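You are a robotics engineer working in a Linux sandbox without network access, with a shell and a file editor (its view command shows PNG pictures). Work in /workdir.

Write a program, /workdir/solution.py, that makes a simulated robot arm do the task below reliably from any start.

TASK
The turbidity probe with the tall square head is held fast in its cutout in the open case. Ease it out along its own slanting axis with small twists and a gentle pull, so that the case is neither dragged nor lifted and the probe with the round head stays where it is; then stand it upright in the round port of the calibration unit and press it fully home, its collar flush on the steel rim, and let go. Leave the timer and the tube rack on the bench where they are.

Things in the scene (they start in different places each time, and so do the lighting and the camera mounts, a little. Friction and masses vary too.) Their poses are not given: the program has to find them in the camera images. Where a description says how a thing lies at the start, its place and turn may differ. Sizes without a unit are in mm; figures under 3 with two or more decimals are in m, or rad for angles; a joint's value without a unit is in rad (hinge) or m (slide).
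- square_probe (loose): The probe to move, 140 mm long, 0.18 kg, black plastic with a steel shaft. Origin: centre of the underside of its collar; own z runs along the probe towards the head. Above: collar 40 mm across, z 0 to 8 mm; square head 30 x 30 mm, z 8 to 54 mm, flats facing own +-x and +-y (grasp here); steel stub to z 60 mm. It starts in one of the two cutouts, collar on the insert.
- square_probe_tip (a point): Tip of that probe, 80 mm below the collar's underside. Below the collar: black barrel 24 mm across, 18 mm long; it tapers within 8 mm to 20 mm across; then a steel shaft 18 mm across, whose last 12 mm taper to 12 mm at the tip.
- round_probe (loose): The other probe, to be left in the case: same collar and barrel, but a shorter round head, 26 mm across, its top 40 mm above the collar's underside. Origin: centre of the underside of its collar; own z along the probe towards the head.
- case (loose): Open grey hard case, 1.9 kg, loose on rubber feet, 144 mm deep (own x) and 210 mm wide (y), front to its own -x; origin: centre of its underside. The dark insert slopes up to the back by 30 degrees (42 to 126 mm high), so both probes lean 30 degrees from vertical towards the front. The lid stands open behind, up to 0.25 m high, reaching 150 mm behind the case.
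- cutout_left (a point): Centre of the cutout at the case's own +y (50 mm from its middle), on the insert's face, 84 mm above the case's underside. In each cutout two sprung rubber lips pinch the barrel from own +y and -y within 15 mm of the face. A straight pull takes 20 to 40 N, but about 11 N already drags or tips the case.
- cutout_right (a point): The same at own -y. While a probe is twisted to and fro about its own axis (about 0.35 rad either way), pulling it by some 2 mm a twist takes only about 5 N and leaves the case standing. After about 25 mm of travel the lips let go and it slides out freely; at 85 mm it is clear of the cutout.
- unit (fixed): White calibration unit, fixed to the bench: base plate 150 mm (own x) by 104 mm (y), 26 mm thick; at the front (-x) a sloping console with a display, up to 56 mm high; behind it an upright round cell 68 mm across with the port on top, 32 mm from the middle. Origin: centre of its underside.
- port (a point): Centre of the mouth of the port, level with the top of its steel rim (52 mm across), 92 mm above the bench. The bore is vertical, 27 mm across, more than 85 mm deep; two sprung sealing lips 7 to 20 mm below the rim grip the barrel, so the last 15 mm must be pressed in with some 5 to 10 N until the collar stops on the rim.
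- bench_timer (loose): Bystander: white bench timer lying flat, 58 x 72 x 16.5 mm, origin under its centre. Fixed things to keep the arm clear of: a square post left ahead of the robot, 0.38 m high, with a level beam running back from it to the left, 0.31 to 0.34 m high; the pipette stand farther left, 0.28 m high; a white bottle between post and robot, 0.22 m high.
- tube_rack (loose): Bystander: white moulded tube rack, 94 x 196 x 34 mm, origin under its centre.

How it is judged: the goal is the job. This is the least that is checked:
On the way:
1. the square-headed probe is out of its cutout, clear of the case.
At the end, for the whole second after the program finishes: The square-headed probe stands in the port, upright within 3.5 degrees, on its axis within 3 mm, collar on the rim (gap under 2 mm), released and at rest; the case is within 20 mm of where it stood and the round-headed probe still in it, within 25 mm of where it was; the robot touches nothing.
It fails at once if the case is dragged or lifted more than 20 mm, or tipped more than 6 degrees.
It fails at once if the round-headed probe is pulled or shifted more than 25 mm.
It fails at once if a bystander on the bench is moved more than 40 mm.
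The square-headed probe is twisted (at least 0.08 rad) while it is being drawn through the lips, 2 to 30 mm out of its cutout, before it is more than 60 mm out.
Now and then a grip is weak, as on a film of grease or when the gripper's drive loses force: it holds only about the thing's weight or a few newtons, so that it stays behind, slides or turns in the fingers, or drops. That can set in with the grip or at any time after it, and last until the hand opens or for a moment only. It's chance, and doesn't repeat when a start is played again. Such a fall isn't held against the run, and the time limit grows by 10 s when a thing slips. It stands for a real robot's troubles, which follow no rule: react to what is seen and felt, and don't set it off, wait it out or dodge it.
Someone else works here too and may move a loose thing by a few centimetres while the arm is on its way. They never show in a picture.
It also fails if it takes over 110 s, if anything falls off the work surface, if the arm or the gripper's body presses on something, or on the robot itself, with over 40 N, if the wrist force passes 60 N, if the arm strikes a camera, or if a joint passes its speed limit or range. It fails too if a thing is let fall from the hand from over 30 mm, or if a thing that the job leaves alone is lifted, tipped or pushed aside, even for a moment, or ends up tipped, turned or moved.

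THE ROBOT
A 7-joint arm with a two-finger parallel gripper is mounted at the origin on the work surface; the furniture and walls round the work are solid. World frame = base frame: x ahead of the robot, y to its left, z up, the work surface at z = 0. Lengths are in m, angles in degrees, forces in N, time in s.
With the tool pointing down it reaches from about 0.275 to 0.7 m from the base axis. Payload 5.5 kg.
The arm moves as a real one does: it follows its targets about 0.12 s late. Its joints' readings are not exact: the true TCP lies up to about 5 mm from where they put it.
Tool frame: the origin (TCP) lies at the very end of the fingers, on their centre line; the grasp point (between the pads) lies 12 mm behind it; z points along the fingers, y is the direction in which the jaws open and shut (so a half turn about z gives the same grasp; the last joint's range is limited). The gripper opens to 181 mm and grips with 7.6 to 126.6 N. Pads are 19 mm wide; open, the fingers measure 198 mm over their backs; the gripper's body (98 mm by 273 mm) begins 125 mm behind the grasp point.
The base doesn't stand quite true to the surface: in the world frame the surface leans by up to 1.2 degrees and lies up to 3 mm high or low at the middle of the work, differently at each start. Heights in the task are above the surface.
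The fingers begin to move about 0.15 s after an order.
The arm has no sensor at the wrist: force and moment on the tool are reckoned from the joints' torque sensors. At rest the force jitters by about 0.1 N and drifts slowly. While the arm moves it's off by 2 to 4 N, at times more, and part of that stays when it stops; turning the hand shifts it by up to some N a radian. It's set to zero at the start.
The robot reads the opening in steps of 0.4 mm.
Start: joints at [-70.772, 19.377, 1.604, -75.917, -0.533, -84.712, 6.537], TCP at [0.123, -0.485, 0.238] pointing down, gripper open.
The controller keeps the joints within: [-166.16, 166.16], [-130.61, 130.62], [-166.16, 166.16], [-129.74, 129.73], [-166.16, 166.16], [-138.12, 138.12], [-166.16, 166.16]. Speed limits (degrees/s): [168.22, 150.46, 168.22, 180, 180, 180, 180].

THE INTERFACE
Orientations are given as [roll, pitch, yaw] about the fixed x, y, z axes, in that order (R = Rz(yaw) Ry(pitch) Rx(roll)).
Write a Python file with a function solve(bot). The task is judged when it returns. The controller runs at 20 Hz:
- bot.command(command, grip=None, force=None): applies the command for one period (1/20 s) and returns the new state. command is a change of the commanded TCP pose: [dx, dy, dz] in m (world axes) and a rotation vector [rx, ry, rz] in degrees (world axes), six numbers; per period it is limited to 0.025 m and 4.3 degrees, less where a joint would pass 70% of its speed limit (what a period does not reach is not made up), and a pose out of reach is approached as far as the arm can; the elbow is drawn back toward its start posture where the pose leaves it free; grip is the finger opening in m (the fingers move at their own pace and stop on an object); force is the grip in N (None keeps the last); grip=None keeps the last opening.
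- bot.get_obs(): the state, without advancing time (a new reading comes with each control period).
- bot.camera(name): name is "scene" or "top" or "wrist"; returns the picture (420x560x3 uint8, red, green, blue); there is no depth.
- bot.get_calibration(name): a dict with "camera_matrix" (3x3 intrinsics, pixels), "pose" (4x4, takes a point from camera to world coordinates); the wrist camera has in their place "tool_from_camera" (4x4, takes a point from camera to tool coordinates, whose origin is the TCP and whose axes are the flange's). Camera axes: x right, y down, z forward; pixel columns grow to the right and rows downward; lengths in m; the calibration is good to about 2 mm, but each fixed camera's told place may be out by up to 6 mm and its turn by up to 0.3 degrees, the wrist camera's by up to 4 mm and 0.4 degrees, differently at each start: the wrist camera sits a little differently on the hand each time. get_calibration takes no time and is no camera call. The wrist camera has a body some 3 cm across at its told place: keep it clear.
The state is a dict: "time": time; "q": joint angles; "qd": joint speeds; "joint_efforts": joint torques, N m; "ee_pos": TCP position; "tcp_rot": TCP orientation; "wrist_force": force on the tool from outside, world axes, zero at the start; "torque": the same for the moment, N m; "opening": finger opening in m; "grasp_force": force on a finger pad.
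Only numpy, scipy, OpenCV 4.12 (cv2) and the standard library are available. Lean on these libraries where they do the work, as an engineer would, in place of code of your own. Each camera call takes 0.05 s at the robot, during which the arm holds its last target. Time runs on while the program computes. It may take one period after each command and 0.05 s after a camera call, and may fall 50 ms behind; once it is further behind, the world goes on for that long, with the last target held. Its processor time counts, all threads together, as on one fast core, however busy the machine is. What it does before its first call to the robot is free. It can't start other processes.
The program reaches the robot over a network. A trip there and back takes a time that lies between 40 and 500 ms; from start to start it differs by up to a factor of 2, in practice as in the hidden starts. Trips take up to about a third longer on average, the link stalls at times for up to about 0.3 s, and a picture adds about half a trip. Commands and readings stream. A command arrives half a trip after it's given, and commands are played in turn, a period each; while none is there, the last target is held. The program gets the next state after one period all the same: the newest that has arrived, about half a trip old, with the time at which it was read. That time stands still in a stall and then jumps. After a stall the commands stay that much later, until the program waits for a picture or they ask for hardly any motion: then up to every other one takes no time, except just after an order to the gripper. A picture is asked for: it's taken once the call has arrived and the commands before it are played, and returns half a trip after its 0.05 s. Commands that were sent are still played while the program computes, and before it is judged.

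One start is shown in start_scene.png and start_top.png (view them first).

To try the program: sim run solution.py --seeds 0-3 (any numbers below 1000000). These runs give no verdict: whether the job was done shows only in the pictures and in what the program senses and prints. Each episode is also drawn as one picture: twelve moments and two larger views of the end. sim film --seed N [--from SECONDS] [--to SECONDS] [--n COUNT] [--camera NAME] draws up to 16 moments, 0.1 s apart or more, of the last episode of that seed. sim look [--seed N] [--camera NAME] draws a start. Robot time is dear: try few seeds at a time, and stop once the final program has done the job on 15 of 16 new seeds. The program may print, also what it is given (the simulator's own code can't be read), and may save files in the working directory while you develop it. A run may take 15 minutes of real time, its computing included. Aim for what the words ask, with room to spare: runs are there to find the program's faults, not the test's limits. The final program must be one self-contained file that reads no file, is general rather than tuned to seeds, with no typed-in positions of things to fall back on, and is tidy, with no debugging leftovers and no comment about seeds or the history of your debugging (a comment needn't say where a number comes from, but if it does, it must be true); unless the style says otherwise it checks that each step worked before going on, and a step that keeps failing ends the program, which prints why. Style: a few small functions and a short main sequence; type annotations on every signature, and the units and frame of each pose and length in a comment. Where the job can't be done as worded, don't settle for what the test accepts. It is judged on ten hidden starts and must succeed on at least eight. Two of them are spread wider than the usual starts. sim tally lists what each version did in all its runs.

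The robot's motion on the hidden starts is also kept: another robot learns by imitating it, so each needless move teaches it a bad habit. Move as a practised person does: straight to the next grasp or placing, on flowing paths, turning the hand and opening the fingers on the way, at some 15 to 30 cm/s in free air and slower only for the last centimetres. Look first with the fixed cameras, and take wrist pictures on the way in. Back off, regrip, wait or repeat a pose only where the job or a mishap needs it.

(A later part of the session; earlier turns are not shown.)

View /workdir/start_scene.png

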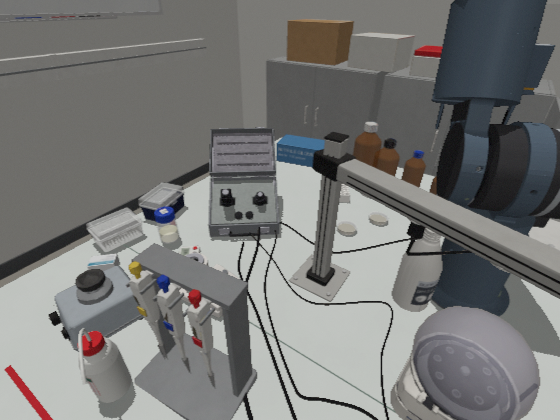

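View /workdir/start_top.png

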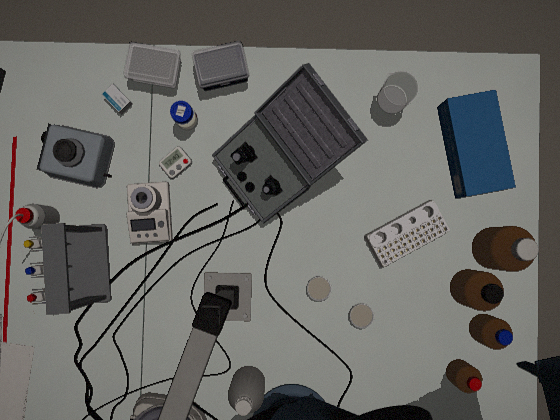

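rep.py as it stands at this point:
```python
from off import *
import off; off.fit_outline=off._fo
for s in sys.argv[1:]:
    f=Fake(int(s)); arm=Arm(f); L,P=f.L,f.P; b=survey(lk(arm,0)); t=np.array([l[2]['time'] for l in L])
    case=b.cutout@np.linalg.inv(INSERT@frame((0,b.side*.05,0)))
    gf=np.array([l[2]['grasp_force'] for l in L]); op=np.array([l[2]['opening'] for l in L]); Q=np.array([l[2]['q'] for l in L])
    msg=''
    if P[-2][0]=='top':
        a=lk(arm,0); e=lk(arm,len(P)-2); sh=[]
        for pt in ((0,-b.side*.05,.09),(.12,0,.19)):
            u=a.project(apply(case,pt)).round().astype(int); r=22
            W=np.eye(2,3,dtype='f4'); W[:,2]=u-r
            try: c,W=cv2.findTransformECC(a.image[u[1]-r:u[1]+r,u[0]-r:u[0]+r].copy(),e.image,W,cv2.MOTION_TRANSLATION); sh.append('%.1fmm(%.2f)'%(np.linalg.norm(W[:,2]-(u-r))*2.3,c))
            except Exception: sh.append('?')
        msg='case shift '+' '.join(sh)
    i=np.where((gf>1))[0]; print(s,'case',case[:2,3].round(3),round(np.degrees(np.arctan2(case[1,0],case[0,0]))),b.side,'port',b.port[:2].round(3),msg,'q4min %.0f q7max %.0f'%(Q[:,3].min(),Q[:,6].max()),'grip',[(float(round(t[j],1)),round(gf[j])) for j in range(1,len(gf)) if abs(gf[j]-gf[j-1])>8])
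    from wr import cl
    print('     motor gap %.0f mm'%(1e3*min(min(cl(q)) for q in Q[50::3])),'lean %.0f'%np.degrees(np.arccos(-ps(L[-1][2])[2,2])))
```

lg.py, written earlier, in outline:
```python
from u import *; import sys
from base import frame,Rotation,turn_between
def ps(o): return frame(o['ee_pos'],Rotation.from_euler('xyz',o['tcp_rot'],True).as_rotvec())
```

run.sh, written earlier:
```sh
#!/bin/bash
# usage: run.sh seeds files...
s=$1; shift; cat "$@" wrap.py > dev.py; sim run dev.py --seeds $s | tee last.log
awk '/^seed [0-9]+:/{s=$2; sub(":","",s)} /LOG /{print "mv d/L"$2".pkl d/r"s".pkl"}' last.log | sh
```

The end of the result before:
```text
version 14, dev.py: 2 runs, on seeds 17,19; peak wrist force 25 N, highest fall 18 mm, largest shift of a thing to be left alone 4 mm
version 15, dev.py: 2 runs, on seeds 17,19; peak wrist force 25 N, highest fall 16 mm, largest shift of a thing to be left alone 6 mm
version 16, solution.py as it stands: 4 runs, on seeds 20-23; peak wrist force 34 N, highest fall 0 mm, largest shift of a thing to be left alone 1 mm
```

```bash
cd /workdir && ./run.sh 20 solution.py; python3 rep.py 20; python3 - <<'E'
from lg import *
plot(20,19,33,'p.png')
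E
```

View /workdir/p.png

```text
seed 20: ran (30.2 s, 0.53 s of it while the program computed)
  peaks (forces smoothed over 0.04 s; joint_speed as a share of its limit): {'wrist_N': 28.66, 'joint_speed': 0.42}
  printed:
      t=1.0 fit40 1.00 [-0.8  2.3 -2. ]
      t=5.1 fit104 1.00 [613.4  93.6  85.4]
      t=6.8 fit66 1.00 [612.   95.8  83.7]
      t=16.6 fit66 0.95 [600.8 103.2 107.3]
      t=19.8 fit66 1.00 [522.2 369.  200.8]
      t=19.8 fit52 1.00 [526.8 377.7  91.4]
      t=28.0 fit66 1.00 [526.1 379.7  87.1]
    The probe is home in the port.
    LOG f7d544
seed 20 drawn, picture: /workdir/pics/film_61_20.png
1 run
20 case [0.576 0.047] -41 1 port [0.522 0.369] case shift 0.3mm(1.00) 0.8mm(0.96) q4min -113 q7max 132 grip [(7.8, 70), (20.6, 12), (26.5, 0)]
     motor gap 54 mm lean 1
```

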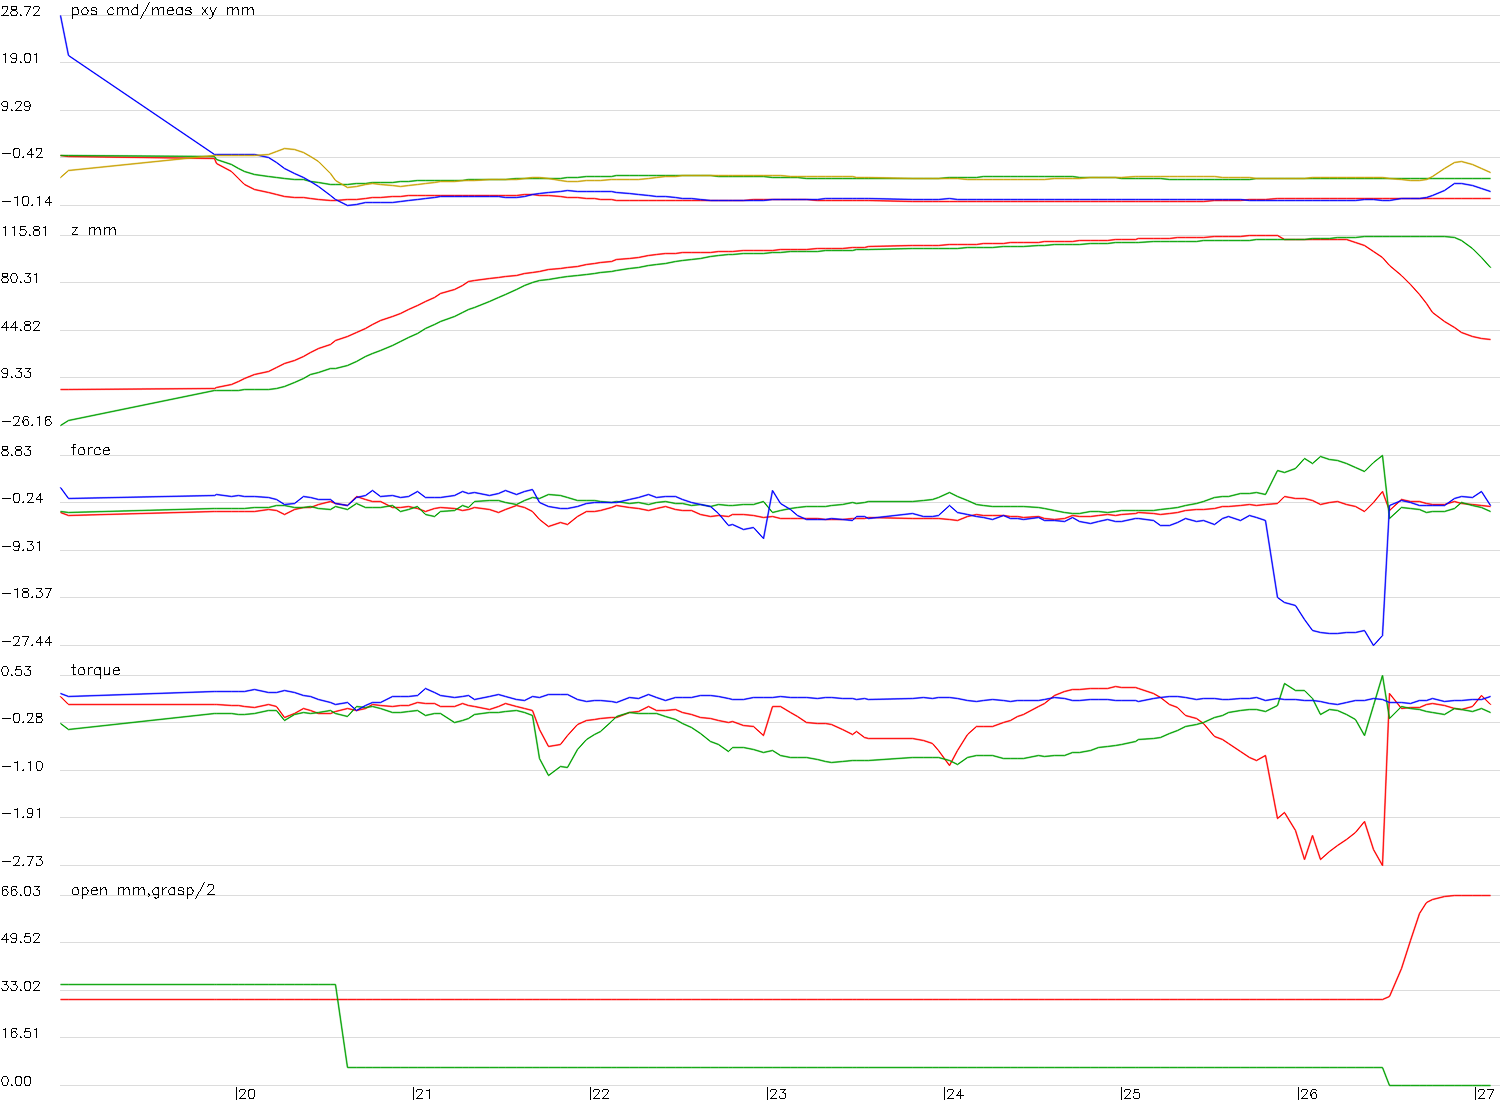

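```bash
cd /workdir && sim run solution.py --seeds 24-29; sim tally | tail -2
```

```text
seed 24: ran (40.69 s, 2.18 s of it while the program computed)
  peaks (forces smoothed over 0.04 s; joint_speed as a share of its limit): {'wrist_N': 26.7, 'joint_speed': 0.43}
  printed:
    Taking hold again: the grip has lost its force.
    Taking hold again: the grip has lost its force.
    The probe is home in the port.
seed 25: ran (26.32 s, 0.59 s of it while the program computed)
  peaks (forces smoothed over 0.04 s; joint_speed as a share of its limit): {'wrist_N': 24.99, 'joint_speed': 0.43}
  printed:
    The probe is home in the port.
seed 26: ran (28.13 s, 0.53 s of it while the program computed)
  peaks (forces smoothed over 0.04 s; joint_speed as a share of its limit): {'wrist_N': 26.79, 'joint_speed': 0.42}
  printed:
    The probe is home in the port.
seed 27: ran (26.42 s, 0.52 s of it while the program computed)
  peaks (forces smoothed over 0.04 s; joint_speed as a share of its limit): {'wrist_N': 18.19, 'joint_speed': 0.41}
  printed:
    The probe is home in the port.
seed 28: ran (28.72 s, 0.56 s of it while the program computed)
  peaks (forces smoothed over 0.04 s; joint_speed as a share of its limit): {'wrist_N': 24.04, 'joint_speed': 0.42}
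  printed:
    The probe is home in the port.
seed 29: ran (26.7 s, 0.6 s of it while the program computed)
  peaks (forces smoothed over 0.04 s; joint_speed as a share of its limit): {'wrist_N': 25.56, 'joint_speed': 0.43}
  printed:
    The probe is home in the port.
seed 24 drawn, picture: /workdir/pics/film_67_24.png
seed 25 drawn, picture: /workdir/pics/film_67_25.png
seed 26 drawn, picture: /workdir/pics/film_67_26.png
seed 27 drawn, picture: /workdir/pics/film_67_27.png
seed 28 drawn, picture: /workdir/pics/film_67_28.png
seed 29 drawn, picture: /workdir/pics/film_67_29.png
6 run
version 16, solution.py as it stands: 10 runs, on seeds 20-29; peak wrist force 34 N, highest fall 0 mm, largest shift of a thing to be left alone 2 mm
version 17, dev.py: 1 runs, on seeds 20; peak wrist force 29 N, highest fall 0 mm, largest shift of a thing to be left alone 1 mm
```

View /workdir/pics/film_67_24.png

```bash
cd /workdir && sim run solution.py --seeds 30-35; sim tally | tail -2
```

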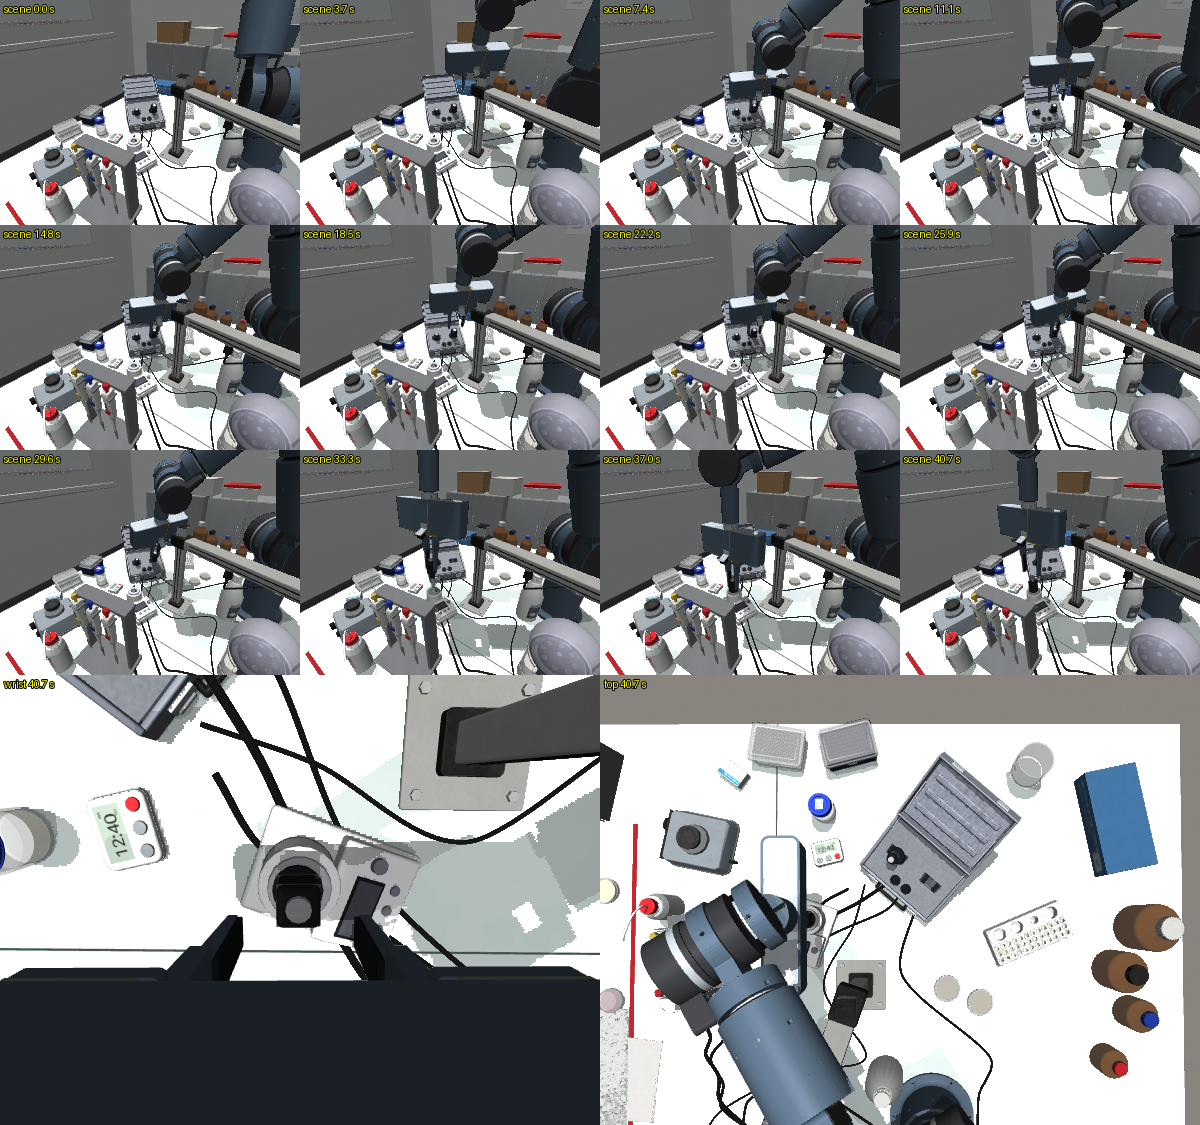

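```text
seed 30: ran (27.07 s, 0.57 s of it while the program computed)
  peaks (forces smoothed over 0.04 s; joint_speed as a share of its limit): {'wrist_N': 24.23, 'joint_speed': 0.43}
  printed:
    The probe is home in the port.
seed 31: ran (25.22 s, 0.59 s of it while the program computed)
  peaks (forces smoothed over 0.04 s; joint_speed as a share of its limit): {'wrist_N': 27.33, 'joint_speed': 0.42}
  printed:
    The probe is home in the port.
seed 32: ran (27.01 s, 0.58 s of it while the program computed)
  peaks (forces smoothed over 0.04 s; joint_speed as a share of its limit): {'wrist_N': 26.22, 'joint_speed': 0.43}
  printed:
    The probe is home in the port.
seed 33: ran (28.17 s, 0.55 s of it while the program computed)
  peaks (forces smoothed over 0.04 s; joint_speed as a share of its limit): {'wrist_N': 20.31, 'joint_speed': 0.42}
  printed:
    The probe is home in the port.
seed 34: ran (27.4 s, 0.59 s of it while the program computed)
  peaks (forces smoothed over 0.04 s; joint_speed as a share of its limit): {'wrist_N': 27.47, 'joint_speed': 0.42}
  printed:
    The probe is home in the port.
seed 35: ran (27.32 s, 0.59 s of it while the program computed)
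  peaks (forces smoothed over 0.04 s; joint_speed as a share of its limit): {'wrist_N': 23.07, 'joint_speed': 0.42}
  printed:
    The probe is home in the port.
seed 30 drawn, picture: /workdir/pics/film_73_30.png
seed 31 drawn, picture: /workdir/pics/film_73_31.png
seed 32 drawn, picture: /workdir/pics/film_73_32.png
seed 33 drawn, picture: /workdir/pics/film_73_33.png
seed 34 drawn, picture: /workdir/pics/film_73_34.png
seed 35 drawn, picture: /workdir/pics/film_73_35.png
6 run
version 16, solution.py as it stands: 16 runs, on seeds 20-35; peak wrist force 34 N, highest fall 0 mm, largest shift of a thing to be left alone 2 mm
version 17, dev.py: 1 runs, on seeds 20; peak wrist force 29 N, highest fall 0 mm, largest shift of a thing to be left alone 1 mm
```

```bash
cd /workdir && python3 - <<'E'
import cv2,glob,numpy as np
T=[]
for s in range(20,36):
    f=[g for g in glob.glob(f'pics/film_*_{s}.png') if g.split('_')[1] in('60','67','73')][0]
    im=cv2.imread(f); a=im[790:990,200:400]; b=cv2.resize(im[730:990,810:1070],(200,200))
    t=np.hstack([a,b]).copy(); cv2.putText(t,str(s),(4,20),0,.7,(0,0,255),2); T.append(t)
cv2.imwrite('ends.png',np.vstack([np.hstack(T[i:i+4]) for i in range(0,16,4)]))
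E
grep -n -i "seed\b\|debug\|open(" solution.py; wc -l solution.py
```

View /workdir/ends.png

```text
781 solution.py
```

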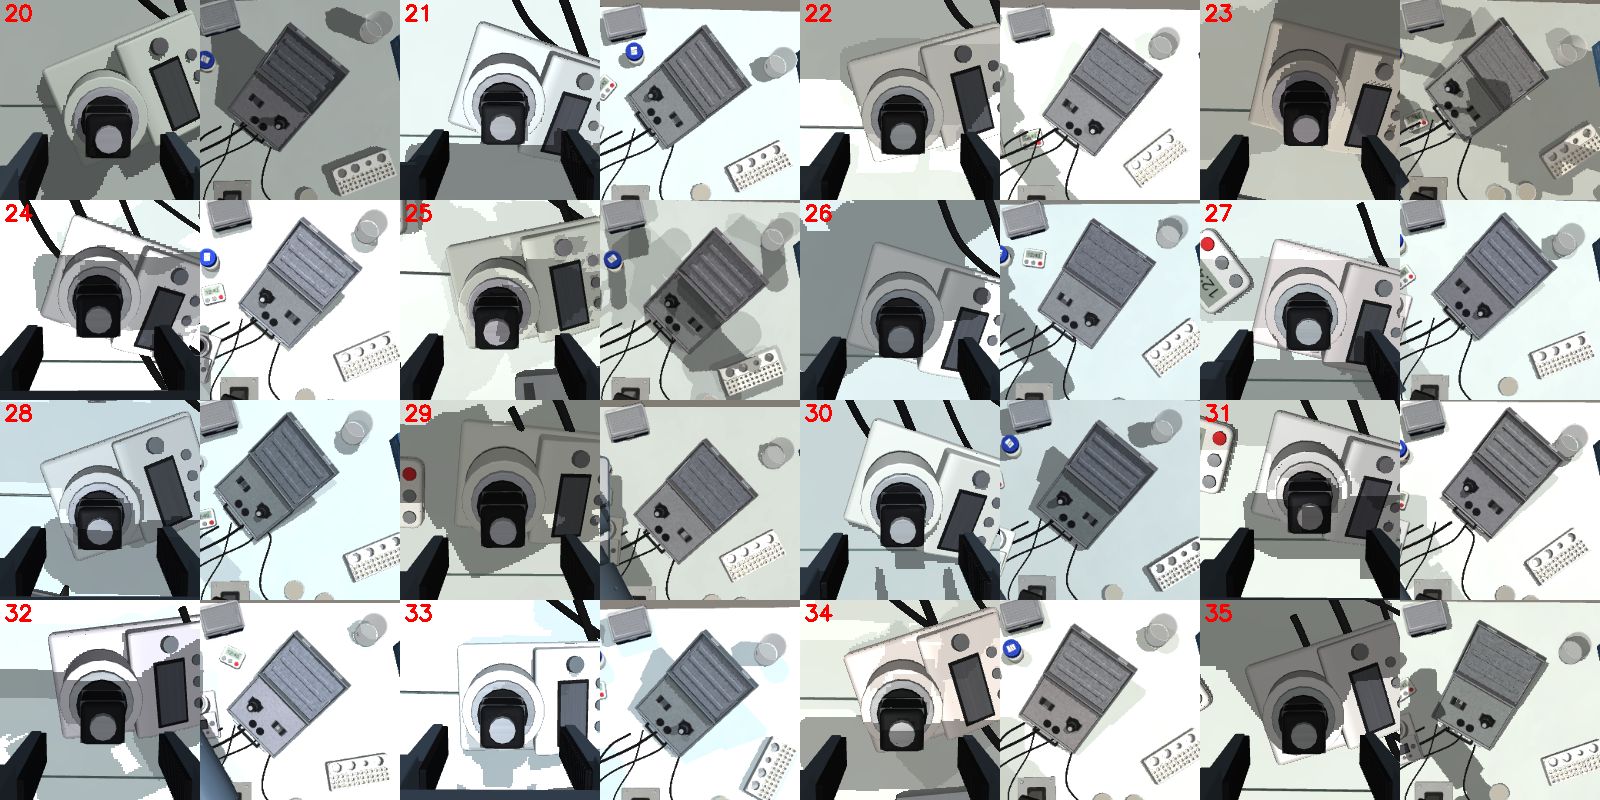

